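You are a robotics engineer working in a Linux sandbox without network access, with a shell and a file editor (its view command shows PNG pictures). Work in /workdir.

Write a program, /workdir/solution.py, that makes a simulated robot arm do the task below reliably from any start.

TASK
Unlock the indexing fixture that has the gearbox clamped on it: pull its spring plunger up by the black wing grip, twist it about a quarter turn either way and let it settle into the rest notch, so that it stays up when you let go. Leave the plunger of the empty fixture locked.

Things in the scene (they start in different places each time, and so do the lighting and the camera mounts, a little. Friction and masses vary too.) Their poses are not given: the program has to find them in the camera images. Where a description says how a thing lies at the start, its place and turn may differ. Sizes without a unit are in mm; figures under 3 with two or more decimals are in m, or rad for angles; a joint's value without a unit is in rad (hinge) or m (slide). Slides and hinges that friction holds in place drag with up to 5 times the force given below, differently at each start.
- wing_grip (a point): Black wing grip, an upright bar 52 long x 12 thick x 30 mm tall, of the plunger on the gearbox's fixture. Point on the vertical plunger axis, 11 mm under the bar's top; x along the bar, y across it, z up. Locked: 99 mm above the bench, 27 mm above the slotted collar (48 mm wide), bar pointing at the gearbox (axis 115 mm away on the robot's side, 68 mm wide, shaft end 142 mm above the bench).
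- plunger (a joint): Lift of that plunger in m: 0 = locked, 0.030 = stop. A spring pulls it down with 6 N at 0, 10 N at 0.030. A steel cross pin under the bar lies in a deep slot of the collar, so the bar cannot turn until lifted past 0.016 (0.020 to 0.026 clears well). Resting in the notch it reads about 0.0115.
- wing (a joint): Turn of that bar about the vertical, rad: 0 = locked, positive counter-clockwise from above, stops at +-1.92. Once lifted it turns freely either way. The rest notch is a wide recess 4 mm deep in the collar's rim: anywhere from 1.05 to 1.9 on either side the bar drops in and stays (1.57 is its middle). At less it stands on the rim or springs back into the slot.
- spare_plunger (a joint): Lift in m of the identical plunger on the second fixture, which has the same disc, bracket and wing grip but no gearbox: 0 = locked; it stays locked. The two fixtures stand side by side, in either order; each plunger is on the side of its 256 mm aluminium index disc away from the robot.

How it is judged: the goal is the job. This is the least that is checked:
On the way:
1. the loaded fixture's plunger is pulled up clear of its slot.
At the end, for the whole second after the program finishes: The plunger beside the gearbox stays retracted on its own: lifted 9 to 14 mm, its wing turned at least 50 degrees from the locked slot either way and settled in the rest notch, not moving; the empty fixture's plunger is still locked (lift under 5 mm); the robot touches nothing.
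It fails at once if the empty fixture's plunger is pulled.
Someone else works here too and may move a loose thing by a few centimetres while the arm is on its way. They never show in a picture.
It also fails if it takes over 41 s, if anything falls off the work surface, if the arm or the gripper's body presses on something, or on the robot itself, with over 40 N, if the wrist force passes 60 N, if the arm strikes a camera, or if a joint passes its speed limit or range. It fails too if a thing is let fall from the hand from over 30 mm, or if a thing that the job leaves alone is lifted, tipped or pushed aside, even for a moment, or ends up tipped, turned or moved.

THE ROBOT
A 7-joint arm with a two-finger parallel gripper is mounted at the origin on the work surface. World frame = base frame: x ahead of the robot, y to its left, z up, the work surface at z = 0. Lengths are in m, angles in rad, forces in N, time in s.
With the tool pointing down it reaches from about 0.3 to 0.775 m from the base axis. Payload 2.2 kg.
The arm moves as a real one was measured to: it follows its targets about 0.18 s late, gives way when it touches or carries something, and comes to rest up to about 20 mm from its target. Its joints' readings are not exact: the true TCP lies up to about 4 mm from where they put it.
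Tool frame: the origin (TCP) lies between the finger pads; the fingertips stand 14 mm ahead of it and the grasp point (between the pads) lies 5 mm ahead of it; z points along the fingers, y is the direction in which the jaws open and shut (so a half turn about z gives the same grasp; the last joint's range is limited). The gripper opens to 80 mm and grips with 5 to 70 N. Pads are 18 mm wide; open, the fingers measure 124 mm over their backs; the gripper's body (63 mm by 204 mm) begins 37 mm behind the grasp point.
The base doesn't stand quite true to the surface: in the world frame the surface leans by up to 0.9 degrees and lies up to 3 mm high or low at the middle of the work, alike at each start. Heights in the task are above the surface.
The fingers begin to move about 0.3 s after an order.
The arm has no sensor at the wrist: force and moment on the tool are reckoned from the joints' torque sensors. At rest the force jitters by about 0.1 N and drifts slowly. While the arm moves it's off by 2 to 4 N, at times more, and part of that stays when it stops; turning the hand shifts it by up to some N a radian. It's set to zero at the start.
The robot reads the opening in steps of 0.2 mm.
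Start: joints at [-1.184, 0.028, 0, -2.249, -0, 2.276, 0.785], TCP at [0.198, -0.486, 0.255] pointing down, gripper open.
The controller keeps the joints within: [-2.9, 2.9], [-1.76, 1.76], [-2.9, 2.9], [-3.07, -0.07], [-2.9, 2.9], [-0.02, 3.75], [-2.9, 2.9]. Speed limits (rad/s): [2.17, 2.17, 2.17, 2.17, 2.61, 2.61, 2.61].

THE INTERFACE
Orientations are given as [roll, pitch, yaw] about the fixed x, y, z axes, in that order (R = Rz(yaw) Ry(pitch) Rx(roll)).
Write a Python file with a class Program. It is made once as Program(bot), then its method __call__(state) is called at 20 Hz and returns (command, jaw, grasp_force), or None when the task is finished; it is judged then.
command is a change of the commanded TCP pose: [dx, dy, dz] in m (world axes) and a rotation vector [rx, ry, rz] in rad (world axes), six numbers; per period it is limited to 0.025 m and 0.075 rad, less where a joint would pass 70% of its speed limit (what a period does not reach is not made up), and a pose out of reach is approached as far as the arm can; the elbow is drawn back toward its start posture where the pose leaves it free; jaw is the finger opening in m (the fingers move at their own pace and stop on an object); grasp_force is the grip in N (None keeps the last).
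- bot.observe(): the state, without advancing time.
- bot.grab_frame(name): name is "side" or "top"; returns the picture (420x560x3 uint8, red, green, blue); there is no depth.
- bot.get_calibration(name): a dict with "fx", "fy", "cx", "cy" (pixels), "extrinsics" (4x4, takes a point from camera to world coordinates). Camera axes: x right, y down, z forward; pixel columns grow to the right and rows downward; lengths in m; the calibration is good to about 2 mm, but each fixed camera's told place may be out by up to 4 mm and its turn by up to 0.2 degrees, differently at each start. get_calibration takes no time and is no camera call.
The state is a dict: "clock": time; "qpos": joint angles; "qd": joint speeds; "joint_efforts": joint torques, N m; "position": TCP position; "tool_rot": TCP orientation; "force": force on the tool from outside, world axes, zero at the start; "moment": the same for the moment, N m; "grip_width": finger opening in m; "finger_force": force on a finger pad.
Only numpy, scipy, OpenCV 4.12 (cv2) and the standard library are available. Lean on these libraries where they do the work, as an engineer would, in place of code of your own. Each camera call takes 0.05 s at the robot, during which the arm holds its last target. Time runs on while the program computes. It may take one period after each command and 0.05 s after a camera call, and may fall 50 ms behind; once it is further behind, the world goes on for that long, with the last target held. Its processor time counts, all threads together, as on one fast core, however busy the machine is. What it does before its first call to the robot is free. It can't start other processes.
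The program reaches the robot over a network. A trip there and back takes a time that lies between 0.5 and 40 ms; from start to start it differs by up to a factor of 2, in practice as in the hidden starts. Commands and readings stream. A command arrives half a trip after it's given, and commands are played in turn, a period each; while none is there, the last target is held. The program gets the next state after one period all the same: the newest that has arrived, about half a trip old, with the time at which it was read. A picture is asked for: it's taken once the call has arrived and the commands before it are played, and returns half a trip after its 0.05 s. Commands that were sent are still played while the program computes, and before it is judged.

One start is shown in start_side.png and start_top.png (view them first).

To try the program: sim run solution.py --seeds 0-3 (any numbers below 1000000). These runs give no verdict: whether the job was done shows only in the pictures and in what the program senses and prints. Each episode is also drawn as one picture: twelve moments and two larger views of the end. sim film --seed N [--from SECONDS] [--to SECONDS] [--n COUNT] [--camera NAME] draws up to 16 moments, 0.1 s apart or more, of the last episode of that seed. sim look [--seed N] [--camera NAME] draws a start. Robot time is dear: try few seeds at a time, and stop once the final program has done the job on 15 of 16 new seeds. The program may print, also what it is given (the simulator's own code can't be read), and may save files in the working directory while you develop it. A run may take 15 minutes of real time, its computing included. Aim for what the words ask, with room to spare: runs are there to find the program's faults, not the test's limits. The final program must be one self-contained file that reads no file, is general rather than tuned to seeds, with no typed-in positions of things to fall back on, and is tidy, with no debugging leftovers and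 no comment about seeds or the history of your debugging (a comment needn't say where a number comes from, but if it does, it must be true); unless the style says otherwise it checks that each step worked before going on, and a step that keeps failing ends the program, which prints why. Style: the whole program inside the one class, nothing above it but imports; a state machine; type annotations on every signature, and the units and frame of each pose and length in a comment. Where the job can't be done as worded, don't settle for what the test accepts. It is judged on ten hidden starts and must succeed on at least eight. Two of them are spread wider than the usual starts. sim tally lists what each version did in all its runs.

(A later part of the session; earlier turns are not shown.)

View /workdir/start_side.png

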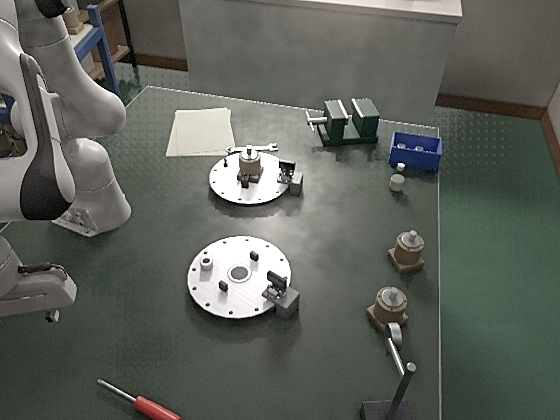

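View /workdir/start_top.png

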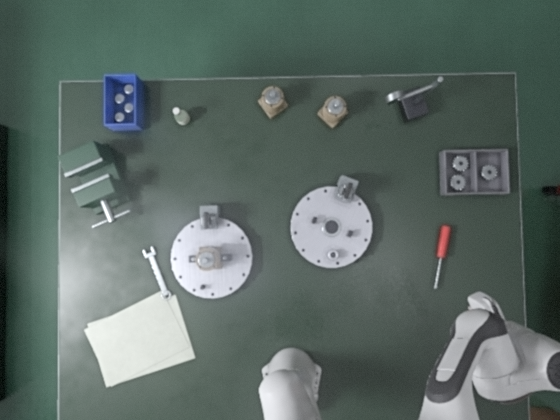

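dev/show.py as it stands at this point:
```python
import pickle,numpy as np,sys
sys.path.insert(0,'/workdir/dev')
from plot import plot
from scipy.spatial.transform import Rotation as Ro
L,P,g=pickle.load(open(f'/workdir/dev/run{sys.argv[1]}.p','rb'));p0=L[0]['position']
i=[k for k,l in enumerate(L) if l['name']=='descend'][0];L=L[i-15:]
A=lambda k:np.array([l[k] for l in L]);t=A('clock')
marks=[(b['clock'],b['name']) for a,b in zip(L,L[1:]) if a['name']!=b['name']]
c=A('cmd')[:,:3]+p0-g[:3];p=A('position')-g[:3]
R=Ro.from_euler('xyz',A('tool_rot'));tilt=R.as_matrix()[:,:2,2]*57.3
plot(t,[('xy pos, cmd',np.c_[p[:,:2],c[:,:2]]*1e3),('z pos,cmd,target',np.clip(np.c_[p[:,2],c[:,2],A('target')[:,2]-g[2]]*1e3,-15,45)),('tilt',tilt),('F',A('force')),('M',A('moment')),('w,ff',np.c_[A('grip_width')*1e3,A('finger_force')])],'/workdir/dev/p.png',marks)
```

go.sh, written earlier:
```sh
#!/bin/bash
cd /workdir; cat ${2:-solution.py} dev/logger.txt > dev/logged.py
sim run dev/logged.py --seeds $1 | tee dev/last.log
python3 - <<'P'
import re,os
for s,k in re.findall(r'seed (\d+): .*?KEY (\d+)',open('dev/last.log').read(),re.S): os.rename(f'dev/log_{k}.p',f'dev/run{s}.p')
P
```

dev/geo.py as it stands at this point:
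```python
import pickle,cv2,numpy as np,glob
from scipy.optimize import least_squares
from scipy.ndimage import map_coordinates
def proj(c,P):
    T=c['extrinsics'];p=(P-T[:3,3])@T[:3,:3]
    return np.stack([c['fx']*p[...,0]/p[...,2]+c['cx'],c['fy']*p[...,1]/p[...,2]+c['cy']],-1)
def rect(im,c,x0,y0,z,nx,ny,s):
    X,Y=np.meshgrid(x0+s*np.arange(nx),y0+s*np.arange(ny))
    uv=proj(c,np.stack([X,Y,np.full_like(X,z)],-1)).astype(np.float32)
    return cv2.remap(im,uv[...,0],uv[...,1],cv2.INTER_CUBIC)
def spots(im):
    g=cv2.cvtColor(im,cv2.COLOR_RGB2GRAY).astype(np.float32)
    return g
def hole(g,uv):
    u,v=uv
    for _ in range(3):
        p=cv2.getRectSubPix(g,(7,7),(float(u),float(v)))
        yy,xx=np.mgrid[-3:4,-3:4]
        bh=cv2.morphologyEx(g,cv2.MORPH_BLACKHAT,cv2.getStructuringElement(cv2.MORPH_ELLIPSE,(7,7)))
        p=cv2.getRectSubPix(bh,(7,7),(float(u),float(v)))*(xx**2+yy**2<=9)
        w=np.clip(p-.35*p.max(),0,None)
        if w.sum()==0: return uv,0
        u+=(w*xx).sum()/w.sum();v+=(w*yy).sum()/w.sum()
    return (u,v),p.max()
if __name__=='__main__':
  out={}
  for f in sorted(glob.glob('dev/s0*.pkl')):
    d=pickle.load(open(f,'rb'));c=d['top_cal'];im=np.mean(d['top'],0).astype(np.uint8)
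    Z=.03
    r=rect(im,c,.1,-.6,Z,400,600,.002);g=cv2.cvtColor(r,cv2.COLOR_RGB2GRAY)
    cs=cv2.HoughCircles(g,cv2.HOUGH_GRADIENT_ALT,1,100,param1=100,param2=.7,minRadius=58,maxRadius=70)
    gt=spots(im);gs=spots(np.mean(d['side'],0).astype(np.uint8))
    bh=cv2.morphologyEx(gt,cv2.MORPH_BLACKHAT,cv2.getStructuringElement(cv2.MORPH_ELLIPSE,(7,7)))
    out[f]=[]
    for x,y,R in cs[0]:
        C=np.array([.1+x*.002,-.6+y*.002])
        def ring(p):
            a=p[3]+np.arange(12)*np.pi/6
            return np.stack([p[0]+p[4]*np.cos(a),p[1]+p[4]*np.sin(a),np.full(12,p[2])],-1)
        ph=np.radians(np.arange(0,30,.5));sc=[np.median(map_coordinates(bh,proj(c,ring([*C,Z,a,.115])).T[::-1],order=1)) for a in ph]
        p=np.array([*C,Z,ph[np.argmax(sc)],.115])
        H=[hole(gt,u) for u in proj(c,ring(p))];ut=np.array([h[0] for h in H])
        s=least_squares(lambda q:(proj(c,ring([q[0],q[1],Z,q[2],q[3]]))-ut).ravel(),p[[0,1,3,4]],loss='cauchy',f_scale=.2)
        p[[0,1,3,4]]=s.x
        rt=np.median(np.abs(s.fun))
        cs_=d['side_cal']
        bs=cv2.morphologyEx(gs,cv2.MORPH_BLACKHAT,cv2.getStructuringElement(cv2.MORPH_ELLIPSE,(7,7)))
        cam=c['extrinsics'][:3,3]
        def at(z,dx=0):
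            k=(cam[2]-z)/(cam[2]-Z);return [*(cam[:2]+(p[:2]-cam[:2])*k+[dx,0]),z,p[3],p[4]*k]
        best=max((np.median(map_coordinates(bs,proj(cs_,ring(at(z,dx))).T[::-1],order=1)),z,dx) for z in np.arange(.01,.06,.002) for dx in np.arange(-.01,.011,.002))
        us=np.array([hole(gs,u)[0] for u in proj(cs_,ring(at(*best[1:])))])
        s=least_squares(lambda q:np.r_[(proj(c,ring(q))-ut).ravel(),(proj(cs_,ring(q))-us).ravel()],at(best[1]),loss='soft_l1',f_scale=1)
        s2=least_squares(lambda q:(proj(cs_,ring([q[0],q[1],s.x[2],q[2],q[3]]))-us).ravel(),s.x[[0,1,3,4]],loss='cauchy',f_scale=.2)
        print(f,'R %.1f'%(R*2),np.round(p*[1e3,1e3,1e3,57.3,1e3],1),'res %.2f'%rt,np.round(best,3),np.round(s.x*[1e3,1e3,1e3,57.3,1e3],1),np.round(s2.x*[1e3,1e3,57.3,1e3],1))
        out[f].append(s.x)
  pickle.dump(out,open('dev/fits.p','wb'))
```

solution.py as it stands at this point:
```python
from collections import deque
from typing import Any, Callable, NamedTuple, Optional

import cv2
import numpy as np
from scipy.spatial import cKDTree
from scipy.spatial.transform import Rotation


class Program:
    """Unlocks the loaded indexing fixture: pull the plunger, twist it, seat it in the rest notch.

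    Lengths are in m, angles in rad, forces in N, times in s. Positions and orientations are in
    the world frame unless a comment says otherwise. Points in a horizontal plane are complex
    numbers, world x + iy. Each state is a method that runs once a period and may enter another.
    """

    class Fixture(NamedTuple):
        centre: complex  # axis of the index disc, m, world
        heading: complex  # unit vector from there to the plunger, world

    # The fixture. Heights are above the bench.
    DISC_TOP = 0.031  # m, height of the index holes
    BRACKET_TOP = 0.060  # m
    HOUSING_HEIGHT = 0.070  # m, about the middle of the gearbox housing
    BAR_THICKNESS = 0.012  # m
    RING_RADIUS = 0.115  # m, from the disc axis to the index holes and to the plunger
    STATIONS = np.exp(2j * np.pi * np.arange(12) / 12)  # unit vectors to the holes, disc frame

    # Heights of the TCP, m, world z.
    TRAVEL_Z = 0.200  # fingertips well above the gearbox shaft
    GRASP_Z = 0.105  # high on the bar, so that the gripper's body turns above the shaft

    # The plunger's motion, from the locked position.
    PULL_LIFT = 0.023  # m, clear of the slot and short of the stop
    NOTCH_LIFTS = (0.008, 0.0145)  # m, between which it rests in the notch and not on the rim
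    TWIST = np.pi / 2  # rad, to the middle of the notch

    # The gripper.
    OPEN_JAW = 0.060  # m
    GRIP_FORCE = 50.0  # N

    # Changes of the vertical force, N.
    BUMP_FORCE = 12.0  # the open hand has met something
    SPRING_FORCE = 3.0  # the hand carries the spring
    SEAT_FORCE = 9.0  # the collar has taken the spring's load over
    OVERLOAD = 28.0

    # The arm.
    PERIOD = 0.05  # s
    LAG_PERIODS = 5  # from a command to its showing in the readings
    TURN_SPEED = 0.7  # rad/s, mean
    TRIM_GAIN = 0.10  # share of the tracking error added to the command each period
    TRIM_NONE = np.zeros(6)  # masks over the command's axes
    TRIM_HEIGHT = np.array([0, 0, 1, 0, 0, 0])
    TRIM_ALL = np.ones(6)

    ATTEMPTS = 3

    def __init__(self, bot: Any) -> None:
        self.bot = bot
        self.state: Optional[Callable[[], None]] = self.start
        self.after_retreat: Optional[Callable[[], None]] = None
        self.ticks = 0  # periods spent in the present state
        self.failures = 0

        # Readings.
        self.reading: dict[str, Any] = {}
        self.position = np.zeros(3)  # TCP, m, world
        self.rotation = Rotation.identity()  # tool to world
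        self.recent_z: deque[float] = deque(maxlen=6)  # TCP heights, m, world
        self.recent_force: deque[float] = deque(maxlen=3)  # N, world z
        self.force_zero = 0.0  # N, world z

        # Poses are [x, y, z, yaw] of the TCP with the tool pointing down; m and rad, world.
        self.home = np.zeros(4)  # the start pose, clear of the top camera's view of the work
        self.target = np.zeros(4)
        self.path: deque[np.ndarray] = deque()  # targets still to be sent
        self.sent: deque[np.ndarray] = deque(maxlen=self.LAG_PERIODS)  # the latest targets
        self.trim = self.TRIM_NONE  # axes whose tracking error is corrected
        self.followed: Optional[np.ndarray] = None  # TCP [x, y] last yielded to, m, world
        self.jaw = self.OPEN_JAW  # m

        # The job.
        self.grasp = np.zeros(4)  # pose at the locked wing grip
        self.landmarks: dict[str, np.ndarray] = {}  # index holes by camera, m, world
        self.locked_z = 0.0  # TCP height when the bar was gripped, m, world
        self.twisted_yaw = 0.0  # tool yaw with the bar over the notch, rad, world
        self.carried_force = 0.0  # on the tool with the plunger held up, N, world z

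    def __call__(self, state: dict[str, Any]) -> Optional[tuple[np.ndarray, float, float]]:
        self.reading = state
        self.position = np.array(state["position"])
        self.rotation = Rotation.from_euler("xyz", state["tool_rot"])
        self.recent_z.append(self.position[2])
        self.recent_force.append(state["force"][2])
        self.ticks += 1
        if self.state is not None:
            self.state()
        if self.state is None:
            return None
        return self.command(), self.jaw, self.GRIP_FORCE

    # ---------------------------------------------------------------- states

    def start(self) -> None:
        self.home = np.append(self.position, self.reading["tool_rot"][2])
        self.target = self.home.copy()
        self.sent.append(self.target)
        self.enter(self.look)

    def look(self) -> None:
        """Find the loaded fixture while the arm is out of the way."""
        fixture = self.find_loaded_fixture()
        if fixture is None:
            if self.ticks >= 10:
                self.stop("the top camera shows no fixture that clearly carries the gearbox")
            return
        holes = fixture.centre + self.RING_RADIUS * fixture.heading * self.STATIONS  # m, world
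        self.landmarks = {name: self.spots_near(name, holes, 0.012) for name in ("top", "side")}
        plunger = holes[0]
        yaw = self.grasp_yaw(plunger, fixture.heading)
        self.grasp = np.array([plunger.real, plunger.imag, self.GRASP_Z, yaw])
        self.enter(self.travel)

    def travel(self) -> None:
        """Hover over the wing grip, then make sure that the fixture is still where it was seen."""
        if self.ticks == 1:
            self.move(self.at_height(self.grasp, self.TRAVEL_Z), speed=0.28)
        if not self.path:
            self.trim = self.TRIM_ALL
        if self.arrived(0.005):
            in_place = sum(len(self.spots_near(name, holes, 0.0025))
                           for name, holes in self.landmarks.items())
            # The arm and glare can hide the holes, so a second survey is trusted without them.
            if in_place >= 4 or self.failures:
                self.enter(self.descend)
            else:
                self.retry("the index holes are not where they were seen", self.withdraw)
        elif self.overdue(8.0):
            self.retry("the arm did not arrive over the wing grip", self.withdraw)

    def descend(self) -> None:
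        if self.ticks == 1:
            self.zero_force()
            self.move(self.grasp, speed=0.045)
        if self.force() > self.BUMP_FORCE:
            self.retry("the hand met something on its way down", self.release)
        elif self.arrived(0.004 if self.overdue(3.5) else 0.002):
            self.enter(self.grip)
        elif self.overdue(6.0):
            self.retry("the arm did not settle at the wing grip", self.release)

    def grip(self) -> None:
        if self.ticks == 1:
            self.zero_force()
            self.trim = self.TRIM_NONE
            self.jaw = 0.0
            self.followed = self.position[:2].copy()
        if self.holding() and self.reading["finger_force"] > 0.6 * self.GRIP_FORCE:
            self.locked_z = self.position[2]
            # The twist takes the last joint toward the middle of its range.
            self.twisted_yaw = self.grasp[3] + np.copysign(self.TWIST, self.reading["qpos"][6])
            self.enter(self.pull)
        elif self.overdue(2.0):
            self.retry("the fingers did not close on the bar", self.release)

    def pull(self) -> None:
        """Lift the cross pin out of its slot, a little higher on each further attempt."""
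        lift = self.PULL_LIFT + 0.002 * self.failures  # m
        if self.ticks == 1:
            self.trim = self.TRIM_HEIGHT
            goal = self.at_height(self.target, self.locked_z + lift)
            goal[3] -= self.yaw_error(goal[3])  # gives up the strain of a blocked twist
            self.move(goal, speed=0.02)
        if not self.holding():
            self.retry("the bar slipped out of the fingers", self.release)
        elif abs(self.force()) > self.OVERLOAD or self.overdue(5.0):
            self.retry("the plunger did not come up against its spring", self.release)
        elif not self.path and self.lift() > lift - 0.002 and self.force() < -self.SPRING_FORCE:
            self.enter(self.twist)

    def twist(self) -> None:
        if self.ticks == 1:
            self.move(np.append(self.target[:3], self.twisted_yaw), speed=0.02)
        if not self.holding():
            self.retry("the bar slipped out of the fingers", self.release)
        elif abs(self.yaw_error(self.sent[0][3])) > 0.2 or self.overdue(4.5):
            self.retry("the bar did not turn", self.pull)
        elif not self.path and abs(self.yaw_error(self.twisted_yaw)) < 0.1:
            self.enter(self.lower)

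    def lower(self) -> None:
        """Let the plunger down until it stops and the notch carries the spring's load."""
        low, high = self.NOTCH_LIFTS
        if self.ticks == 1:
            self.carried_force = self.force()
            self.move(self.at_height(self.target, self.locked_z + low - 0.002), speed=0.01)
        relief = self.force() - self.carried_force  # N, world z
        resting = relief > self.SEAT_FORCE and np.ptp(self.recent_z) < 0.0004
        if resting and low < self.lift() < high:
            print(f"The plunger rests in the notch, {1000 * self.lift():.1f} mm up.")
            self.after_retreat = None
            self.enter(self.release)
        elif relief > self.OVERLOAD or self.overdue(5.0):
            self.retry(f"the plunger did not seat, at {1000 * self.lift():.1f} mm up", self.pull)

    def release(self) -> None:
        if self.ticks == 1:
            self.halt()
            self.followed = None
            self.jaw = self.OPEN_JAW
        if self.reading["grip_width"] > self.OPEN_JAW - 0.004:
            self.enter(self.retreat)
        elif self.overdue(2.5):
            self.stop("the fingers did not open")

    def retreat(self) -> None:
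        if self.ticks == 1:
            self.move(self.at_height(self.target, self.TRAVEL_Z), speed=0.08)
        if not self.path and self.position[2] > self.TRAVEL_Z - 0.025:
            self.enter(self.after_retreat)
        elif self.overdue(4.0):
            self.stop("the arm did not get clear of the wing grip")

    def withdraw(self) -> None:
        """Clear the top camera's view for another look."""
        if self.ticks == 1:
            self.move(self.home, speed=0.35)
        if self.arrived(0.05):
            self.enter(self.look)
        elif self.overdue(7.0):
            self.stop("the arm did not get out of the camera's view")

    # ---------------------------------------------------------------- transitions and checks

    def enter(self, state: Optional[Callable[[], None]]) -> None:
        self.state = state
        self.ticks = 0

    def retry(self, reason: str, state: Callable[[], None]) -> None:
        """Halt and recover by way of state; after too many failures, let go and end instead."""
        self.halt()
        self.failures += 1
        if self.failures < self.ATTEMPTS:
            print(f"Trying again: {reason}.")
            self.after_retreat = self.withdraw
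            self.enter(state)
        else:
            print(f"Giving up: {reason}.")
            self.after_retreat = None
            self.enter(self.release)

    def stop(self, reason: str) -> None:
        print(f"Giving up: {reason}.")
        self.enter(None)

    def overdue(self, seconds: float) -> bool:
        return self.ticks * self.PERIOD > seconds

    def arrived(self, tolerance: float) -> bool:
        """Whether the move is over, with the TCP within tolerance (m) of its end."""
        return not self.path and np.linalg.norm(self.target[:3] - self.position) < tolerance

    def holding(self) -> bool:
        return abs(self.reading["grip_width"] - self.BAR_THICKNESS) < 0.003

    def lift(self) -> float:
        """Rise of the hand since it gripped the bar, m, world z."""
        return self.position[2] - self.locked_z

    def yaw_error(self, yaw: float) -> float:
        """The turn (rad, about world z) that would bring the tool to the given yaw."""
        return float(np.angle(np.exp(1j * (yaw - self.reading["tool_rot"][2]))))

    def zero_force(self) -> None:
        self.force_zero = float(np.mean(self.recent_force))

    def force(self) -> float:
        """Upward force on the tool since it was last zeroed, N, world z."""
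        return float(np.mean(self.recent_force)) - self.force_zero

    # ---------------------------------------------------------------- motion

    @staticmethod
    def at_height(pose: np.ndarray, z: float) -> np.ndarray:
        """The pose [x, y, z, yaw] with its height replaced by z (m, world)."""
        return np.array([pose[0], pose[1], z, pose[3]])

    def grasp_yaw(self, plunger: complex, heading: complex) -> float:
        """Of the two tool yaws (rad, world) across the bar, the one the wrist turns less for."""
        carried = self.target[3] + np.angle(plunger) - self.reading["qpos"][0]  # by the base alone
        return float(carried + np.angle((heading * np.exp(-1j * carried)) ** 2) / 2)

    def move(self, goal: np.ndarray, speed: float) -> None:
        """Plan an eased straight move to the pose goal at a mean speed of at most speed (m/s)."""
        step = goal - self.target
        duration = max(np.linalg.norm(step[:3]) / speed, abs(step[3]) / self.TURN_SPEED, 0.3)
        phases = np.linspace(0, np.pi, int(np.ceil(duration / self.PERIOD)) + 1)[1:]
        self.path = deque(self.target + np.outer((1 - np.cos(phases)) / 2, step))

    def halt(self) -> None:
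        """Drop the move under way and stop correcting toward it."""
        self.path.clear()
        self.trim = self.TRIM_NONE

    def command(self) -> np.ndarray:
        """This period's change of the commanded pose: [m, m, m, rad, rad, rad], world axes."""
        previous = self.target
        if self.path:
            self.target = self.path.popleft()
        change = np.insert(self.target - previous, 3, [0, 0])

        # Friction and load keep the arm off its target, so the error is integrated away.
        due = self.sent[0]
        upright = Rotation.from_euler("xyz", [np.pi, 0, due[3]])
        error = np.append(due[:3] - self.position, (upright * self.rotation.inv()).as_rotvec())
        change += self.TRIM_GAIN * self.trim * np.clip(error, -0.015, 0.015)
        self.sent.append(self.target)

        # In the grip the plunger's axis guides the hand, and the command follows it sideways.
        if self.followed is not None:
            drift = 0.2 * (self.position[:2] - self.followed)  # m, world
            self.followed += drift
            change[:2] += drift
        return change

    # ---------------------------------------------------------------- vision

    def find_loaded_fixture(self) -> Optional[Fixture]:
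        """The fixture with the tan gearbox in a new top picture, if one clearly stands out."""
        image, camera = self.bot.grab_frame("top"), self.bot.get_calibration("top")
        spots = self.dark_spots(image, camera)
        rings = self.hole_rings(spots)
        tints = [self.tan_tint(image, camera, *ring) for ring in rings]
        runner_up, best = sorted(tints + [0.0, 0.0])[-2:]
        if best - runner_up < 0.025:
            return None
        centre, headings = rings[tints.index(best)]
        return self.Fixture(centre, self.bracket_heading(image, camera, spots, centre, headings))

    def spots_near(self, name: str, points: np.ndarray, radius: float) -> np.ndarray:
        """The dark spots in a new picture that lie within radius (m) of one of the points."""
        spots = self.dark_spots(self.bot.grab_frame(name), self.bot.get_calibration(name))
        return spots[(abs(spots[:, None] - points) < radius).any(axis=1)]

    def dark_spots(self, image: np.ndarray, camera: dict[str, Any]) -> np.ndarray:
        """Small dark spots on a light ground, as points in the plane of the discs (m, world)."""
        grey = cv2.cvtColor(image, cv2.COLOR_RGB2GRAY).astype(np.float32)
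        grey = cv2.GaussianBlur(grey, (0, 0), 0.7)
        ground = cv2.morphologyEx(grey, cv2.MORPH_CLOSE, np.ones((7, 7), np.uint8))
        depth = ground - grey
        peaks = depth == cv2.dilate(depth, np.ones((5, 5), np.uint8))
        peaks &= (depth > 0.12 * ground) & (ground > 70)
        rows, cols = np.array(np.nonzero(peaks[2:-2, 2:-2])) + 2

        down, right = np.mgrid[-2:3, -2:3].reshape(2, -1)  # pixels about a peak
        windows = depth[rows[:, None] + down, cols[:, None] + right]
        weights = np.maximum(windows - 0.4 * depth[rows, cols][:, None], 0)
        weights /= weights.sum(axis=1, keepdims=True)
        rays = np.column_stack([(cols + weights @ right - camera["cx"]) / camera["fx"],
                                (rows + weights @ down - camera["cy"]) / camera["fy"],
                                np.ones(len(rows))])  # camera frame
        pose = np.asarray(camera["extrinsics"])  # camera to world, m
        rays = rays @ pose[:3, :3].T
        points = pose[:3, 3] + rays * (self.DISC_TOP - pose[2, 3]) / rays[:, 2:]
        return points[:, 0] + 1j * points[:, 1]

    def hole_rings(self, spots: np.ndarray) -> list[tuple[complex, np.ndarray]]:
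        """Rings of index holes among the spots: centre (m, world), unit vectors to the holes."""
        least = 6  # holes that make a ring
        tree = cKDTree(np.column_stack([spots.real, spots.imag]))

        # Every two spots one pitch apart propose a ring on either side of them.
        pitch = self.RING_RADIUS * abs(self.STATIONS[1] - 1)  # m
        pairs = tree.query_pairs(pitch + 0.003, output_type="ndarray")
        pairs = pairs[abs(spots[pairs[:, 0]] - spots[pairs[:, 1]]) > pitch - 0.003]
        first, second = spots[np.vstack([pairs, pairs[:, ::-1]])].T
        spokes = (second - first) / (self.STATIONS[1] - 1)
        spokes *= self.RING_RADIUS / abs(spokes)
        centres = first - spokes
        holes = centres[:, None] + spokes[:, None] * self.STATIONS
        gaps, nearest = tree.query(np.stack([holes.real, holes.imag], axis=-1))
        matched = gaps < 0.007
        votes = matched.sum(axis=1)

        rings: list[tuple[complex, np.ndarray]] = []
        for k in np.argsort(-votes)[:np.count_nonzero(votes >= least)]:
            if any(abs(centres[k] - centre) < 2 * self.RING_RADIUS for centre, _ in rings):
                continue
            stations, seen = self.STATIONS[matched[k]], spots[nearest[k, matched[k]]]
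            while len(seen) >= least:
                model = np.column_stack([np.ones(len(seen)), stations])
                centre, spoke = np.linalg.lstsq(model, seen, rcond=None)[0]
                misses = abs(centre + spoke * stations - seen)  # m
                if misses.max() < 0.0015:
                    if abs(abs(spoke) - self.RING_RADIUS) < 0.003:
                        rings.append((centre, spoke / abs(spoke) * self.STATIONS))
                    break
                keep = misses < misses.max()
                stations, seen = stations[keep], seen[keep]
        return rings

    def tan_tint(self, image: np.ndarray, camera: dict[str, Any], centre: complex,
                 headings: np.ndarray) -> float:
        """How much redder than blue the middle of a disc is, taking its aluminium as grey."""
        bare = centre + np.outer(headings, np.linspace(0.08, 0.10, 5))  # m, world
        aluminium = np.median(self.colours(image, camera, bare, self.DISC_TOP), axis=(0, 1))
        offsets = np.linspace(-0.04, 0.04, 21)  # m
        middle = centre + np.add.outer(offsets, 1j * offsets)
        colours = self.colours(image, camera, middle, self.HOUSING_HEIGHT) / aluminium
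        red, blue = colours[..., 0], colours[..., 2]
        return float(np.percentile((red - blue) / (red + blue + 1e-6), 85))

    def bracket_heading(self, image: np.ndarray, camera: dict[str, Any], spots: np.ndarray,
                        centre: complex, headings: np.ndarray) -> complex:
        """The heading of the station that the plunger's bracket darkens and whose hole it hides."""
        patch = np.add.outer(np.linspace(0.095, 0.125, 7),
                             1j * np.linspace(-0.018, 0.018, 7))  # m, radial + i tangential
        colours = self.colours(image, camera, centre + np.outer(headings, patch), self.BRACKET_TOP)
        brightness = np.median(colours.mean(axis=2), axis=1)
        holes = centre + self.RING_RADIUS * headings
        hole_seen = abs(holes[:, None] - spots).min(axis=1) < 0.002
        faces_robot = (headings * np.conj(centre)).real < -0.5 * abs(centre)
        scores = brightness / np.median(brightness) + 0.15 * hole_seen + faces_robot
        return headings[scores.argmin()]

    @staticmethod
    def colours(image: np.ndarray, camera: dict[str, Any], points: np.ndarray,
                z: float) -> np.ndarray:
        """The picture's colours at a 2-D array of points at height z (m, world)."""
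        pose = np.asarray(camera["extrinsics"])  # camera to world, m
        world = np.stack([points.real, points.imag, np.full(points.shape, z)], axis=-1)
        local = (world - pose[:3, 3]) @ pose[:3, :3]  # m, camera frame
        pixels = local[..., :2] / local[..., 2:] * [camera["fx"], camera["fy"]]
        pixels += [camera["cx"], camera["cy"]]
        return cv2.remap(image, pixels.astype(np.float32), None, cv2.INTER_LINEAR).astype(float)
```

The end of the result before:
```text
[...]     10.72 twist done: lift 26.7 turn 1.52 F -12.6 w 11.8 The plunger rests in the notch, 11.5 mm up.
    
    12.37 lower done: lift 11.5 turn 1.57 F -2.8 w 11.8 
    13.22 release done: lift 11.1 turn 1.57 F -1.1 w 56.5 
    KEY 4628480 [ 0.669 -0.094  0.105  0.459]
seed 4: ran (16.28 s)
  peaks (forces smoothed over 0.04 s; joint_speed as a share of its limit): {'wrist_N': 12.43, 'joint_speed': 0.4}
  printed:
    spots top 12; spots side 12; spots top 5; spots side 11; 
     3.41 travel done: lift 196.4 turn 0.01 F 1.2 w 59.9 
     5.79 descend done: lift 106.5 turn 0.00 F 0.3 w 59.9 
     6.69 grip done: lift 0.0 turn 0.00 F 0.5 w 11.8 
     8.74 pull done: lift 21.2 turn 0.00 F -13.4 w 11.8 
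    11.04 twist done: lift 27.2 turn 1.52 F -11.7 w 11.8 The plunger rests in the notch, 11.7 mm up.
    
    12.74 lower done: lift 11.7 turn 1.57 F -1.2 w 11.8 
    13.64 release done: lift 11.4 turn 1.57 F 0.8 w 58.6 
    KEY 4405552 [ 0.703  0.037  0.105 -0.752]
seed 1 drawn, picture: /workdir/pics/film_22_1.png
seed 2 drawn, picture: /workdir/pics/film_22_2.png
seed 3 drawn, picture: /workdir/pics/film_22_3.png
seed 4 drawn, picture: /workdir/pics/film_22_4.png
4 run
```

```bash
cd /workdir; sed -i 's/        if best - runner_up < 0.025:/        if best < max(0.04, runner_up + 0.025):/; s/PULL_LIFT = 0.023/PULL_LIFT = 0.022/' solution.py
cat solution.py > dev/f1.py; cat >> dev/f1.py <<'E'

_F=Program
class Program(_F):
    def look(s):
        super().look()
        if not s.failures:
            s.grasp[:2]+=.02; s.landmarks={k:v+.02+.02j for k,v in s.landmarks.items()}
E
cat solution.py > dev/f2.py; cat >> dev/f2.py <<'E'

_F=Program
class Program(_F):
    def look(s):
        super().look()
        y=s.grasp[3]
        if not s.failures: s.grasp[:2]+=.034*np.array([-np.sin(y),np.cos(y)])
        else: s.grasp[:2]+=.007*np.array([-np.sin(y),np.cos(y)])+.008*np.array([np.cos(y),np.sin(y)])
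E
cat solution.py > dev/f3.py; cat >> dev/f3.py <<'E'

_F=Program
class Program(_F):
    def pull(s):
        s.PULL_LIFT=_F.PULL_LIFT if s.failures else .008
        super().pull()
E
dev/go.sh 135 dev/f1.py; dev/go.sh 131 dev/f2.py; dev/go.sh 134 dev/f3.py; python3 dev/show.py 131; cp dev/p.png dev/p1.png; python3 dev/show.py 134
```

View /workdir/dev/p1.png

View /workdir/dev/p.png

```text
seed 135: ran (24.27 s)
  peaks (forces smoothed over 0.04 s; joint_speed as a share of its limit): {'wrist_N': 12.92, 'joint_speed': 0.43}
  printed:
    spots top 12; spots side 2; spots top 0; spots side 0; Trying again: the index holes are not where they were seen.
    
     4.19 travel done: lift 196.7 turn 0.01 F -2.5 w 59.9 spots top 12; spots side 3; spots top 11; spots side 2; 
    11.34 travel done: lift 199.3 turn 0.02 F -3.0 w 59.9 
    13.71 descend done: lift 106.8 turn 0.00 F 1.4 w 59.9 
    14.61 grip done: lift 0.0 turn 0.00 F 1.0 w 11.8 
    16.66 pull done: lift 22.2 turn 0.00 F -12.6 w 11.8 
    18.96 twist done: lift 25.3 turn 1.52 F -9.5 w 11.8 The plunger rests in the notch, 11.5 mm up.
    
    20.81 lower done: lift 11.5 turn 1.57 F 0.3 w 11.8 
    21.66 release done: lift 11.2 turn 1.57 F 1.0 w 56.5 
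    KEY 4407499 [0.521 0.382 0.105 1.069]
seed 135 drawn, picture: /workdir/pics/film_23_135.png
1 run
seed 131: ran (27.79 s)
  peaks (forces smoothed over 0.04 s; joint_speed as a share of its limit): {'wrist_N': 14.87, 'joint_speed': 0.52}
  printed:
    spots top 12; spots side 11; spots top 3; spots side 9; 
     3.75 travel done: lift 196.4 turn 0.00 F 0.3 w 59.9 Trying again: the hand met something on its way down.
    
     6.12 descend done: lift 121.0 turn 0.00 F 12.4 w 59.9 
     6.17 release done: lift 120.9 turn 0.00 F 13.1 w 59.9 spots top 12; spots side 11; spots top 3; spots side 11; 
    14.46 travel done: lift 201.2 turn 0.01 F -0.9 w 59.9 
    17.12 descend done: lift 105.8 turn 0.00 F 2.4 w 59.9 
    18.02 grip done: lift 0.0 turn 0.00 F 3.6 w 11.8 
    20.18 pull done: lift 22.2 turn 0.00 F -12.5 w 11.8 
    22.48 twist done: lift 24.8 turn 1.53 F -11.3 w 11.8 The plunger rests in the notch, 11.7 mm up.
    
    24.32 lower done: lift 11.7 turn 1.57 F -1.7 w 11.8 
    25.18 release done: lift 16.6 turn 1.57 F -2.2 w 56.5 
    KEY 4431541 [ 0.697  0.147  0.105 -0.468]
seed 131 drawn, picture: /workdir/pics/film_24_131.png
1 run
seed 134: ran (31.31 s)
  peaks (forces smoothed over 0.04 s; joint_speed as a share of its limit): {'wrist_N': 13.27, 'joint_speed': 0.42}
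  printed:
    spots top 12; spots side 12; spots top 6; spots side 11; 
     3.20 travel done: lift 199.3 turn 0.02 F 0.4 w 59.9 
     5.58 descend done: lift 106.3 turn 0.01 F 1.3 w 59.9 
     6.47 grip done: lift 0.0 turn 0.01 F 2.8 w 11.8 
     8.47 pull done: lift 6.1 turn 0.01 F -9.8 w 11.8 Trying again: the bar slipped out of the fingers.
    
     9.53 twist done: lift 7.7 turn 0.36 F -12.1 w 15.2 
    10.32 release done: lift 24.2 turn 0.63 F -2.6 w 57.0 spots top 13; spots side 12; spots top 6; spots side 12; 
    18.36 travel done: lift 98.9 turn 0.01 F 0.4 w 59.9 
    20.73 descend done: lift 1.2 turn 0.01 F 0.7 w 59.9 
    21.63 grip done: lift 0.0 turn 0.01 F 2.8 w 11.8 
    23.58 pull done: lift 22.1 turn 0.02 F -13.4 w 11.8 
    25.88 twist done: lift 27.0 turn 1.51 F -11.0 w 11.8 The plunger rests in the notch, 11.6 mm up.
    
    27.83 lower done: lift 11.6 turn 1.56 F -1.3 w 11.8 
    28.68 release done: lift 11.5 turn 1.56 F -1.3 w 56.5 
    KEY 4618830 [ 0.506 -0.084  0.105  0.489]
seed 134 drawn, picture: /workdir/pics/film_25_134.png
1 run
```

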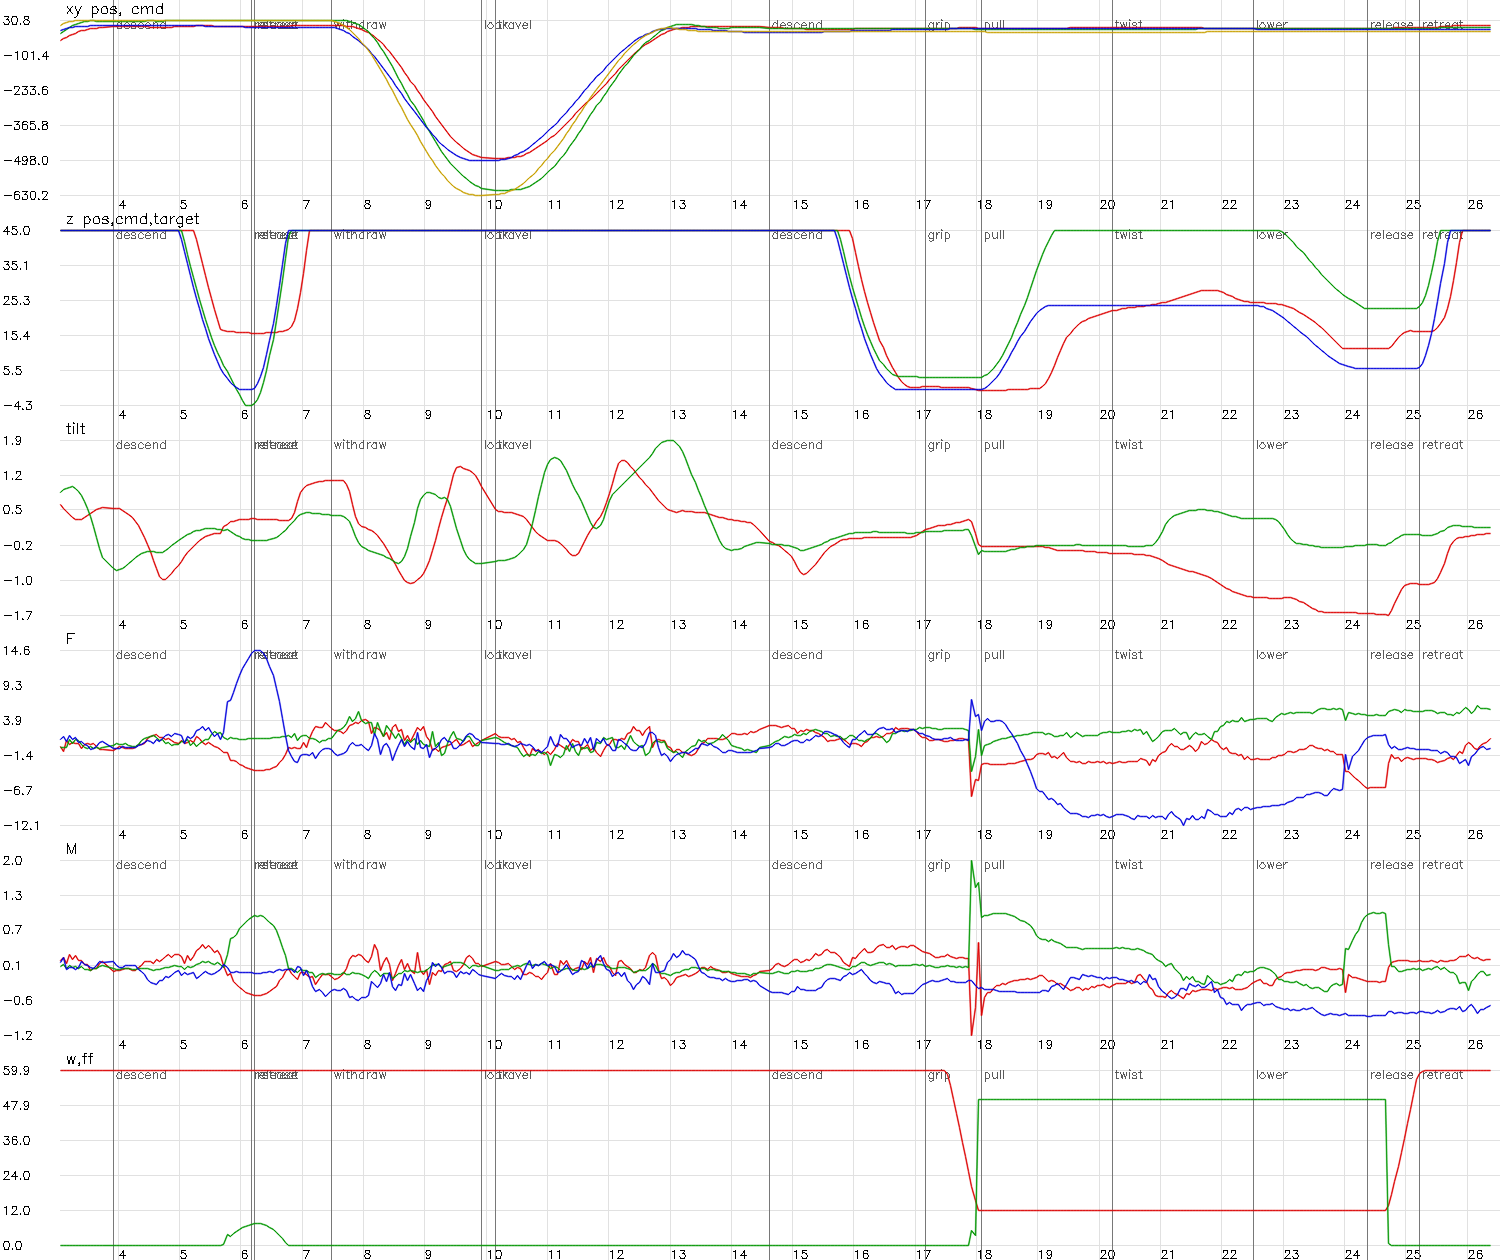

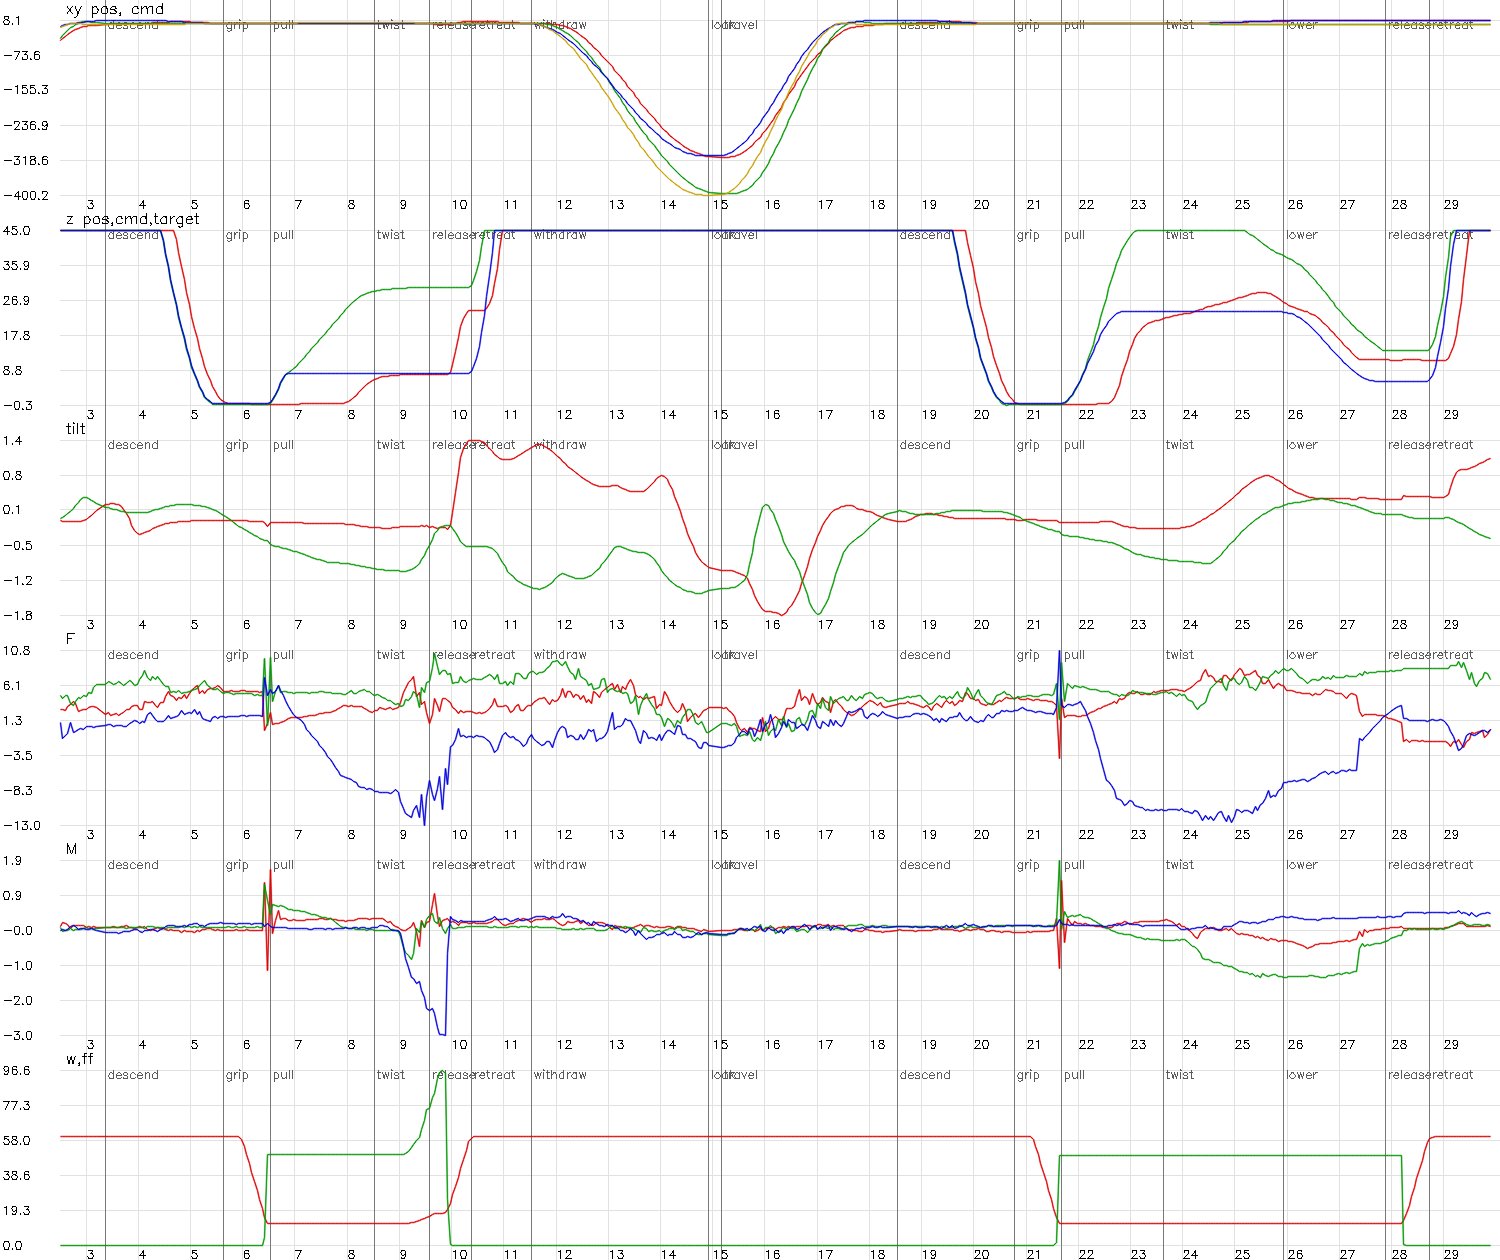

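```bash
cd /workdir; python3 - <<'E'
s=open('solution.py').read()
def rep(a,b):
    global s
    assert s.count(a)==1,a
    s=s.replace(a,b)
a=s.index('    def pull(self)');b=s.index('    def lower(self)')
s=s[:a]+'''    def pull(self) -> None:
        """Lift the cross pin out of its slot."""
        if self.ticks == 1:
            self.trim = self.TRIM_HEIGHT
            self.move(self.at_height(self.target, self.locked_z + self.PULL_LIFT), speed=0.02)
        clear = not self.path and self.lift() > self.PULL_LIFT - 0.0015
        if not self.holding():
            self.retry("the bar slipped out of the fingers", self.release)
        elif abs(self.force()) > self.OVERLOAD or self.overdue(5.0):
            self.retry("the plunger did not come up against its spring", self.release)
        elif clear and self.force() < -self.SPRING_FORCE:
            self.enter(self.twist)

    def twist(self) -> None:
        """Turn the bar over the notch. A bar that jams shows by prising the fingers apart."""
        if self.ticks == 1:
            self.move(np.append(self.target[:3], self.twisted_yaw), speed=0.02)
        if not self.holding():
            self.retry("the bar jammed or slipped as it was turned", self.release)
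        elif not self.path and abs(self.yaw_error(self.twisted_yaw)) < 0.1:
            self.enter(self.lower)
        elif self.overdue(4.5):
            self.retry("the hand did not finish its turn", self.pull)

'''+s[b:]
rep('''    class Fixture(NamedTuple):
        centre: complex  # axis of the index disc, m, world
        heading: complex  # unit vector from there to the plunger, world

''','')
rep('Any, Callable, NamedTuple, Optional','Any, Callable, Optional')
rep('''        holes = fixture.centre + self.RING_RADIUS * fixture.heading * self.STATIONS  # m, world
''','''        centre, heading = fixture
        holes = centre + self.RING_RADIUS * heading * self.STATIONS  # m, world
''')
rep('''        plunger = holes[0]
        yaw = self.grasp_yaw(plunger, fixture.heading)''','''        plunger = holes[0]  # m, world
        yaw = self.grasp_yaw(plunger, heading)''')
rep('''Optional[Fixture]:
        """The fixture with the tan gearbox in a new top picture, if one clearly stands out."""''','''Optional[tuple[complex, complex]]:
        """The fixture with the tan gearbox in a new top picture, if one clearly stands out.

        Returns its disc's centre (m, world) and the unit vector from there to its plunger.
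        """''')
rep('return self.Fixture(centre, self.bracket_heading(image, camera, spots, centre, headings))','return centre, self.bracket_heading(image, camera, spots, centre, headings)')
rep('''        low, high = self.NOTCH_LIFTS
''','''        low, high = self.NOTCH_LIFTS  # m
''')
rep('''        step = goal - self.target
''','''        step = goal - self.target  # m and rad, world
''')
rep('''        due = self.sent[0]
''','''        due = self.sent[0]  # the pose the readings should show by now
''')
rep('''        centres = first - spokes
        holes = centres[:, None] + spokes[:, None] * self.STATIONS
''','''        centres = first - spokes  # m, world
        holes = centres[:, None] + spokes[:, None] * self.STATIONS  # m, world
''')
rep("        matched = gaps < 0.007\n","        matched = gaps < 0.007  # m\n")
rep("        rings: list[tuple[complex, np.ndarray]] = []\n","        # The best proposals are fitted, dropping the worst spot until the rest agree.\n        rings: list[tuple[complex, np.ndarray]] = []\n")
rep("        middle = centre + np.add.outer(offsets, 1j * offsets)\n","        middle = centre + np.add.outer(offsets, 1j * offsets)  # m, world\n")
rep("        holes = centre + self.RING_RADIUS * headings\n","        holes = centre + self.RING_RADIUS * headings  # m, world\n")
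rep("/ rays[:, 2:]\n","/ rays[:, 2:]  # m, world\n")
open('solution.py','w').write(s)
E
python3 - <<'E'
import numpy as np,pickle,glob
from solution import Program
class B:
    def grab_frame(s,n):return s.im
    def get_calibration(s,n):return s.cal
b=B();P=Program(b)
for f in sorted(glob.glob('dev/s0*.pkl')):
    d=pickle.load(open(f,'rb'));b.im=d['top'][1];b.cal=d['top_cal'];c,h=P.find_loaded_fixture();print(np.round(c,3),round(np.degrees(np.angle(h))),end='; ')
b.im=np.zeros_like(b.im);print(P.find_loaded_fixture(),P.spots_near('top',np.zeros(0,complex),.01))
E
awk 'length>100' solution.py; sim run solution.py --seeds 2000-2007
```

```text
(0.556+0.144j) -48; (0.557-0.189j) 37; (0.476+0.261j) -24; (0.566-0.145j) 26; (0.619+0.116j) -43; (0.471-0.246j) -32; (0.492+0.068j) -14; (0.531-0.091j) -6; (0.485+0.278j) 21; (0.509-0.146j) 14; (0.512+0.165j) -27; (0.585+0.136j) -64; None []
seed 2000: ran (15.35 s)
  peaks (forces smoothed over 0.04 s; joint_speed as a share of its limit): {'wrist_N': 12.01, 'joint_speed': 0.39}
  printed:
    The plunger rests in the notch, 11.5 mm up.
seed 2001: ran (16.37 s)
  peaks (forces smoothed over 0.04 s; joint_speed as a share of its limit): {'wrist_N': 11.95, 'joint_speed': 0.4}
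  printed:
    The plunger rests in the notch, 11.6 mm up.
seed 2002: ran (14.2 s)
  peaks (forces smoothed over 0.04 s; joint_speed as a share of its limit): {'wrist_N': 11.57, 'joint_speed': 0.42}
  printed:
    The plunger rests in the notch, 11.7 mm up.
seed 2003: ran (15.97 s)
  peaks (forces smoothed over 0.04 s; joint_speed as a share of its limit): {'wrist_N': 11.61, 'joint_speed': 0.4}
  printed:
    The plunger rests in the notch, 11.6 mm up.
seed 2004: ran (15.7 s)
  peaks (forces smoothed over 0.04 s; joint_speed as a share of its limit): {'wrist_N': 12.27, 'joint_speed': 0.39}
  printed:
    The plunger rests in the notch, 11.5 mm up.
seed 2005: ran (16.25 s)
  peaks (forces smoothed over 0.04 s; joint_speed as a share of its limit): {'wrist_N': 11.67, 'joint_speed': 0.4}
  printed:
    The plunger rests in the notch, 11.5 mm up.
seed 2006: ran (16.27 s)
  peaks (forces smoothed over 0.04 s; joint_speed as a share of its limit): {'wrist_N': 10.39, 'joint_speed': 0.4}
  printed:
    The plunger rests in the notch, 11.6 mm up.
seed 2007: ran (14.82 s)
  peaks (forces smoothed over 0.04 s; joint_speed as a share of its limit): {'wrist_N': 9.7, 'joint_speed': 0.42}
  printed:
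    The plunger rests in the notch, 11.5 mm up.
seed 2000 drawn, picture: /workdir/pics/film_33_2000.png
seed 2001 drawn, picture: /workdir/pics/film_33_2001.png
seed 2002 drawn, picture: /workdir/pics/film_33_2002.png
seed 2003 drawn, picture: /workdir/pics/film_33_2003.png
seed 2004 drawn, picture: /workdir/pics/film_33_2004.png
seed 2005 drawn, picture: /workdir/pics/film_33_2005.png
seed 2006 drawn, picture: /workdir/pics/film_33_2006.png
seed 2007 drawn, picture: /workdir/pics/film_33_2007.png
8 run
```

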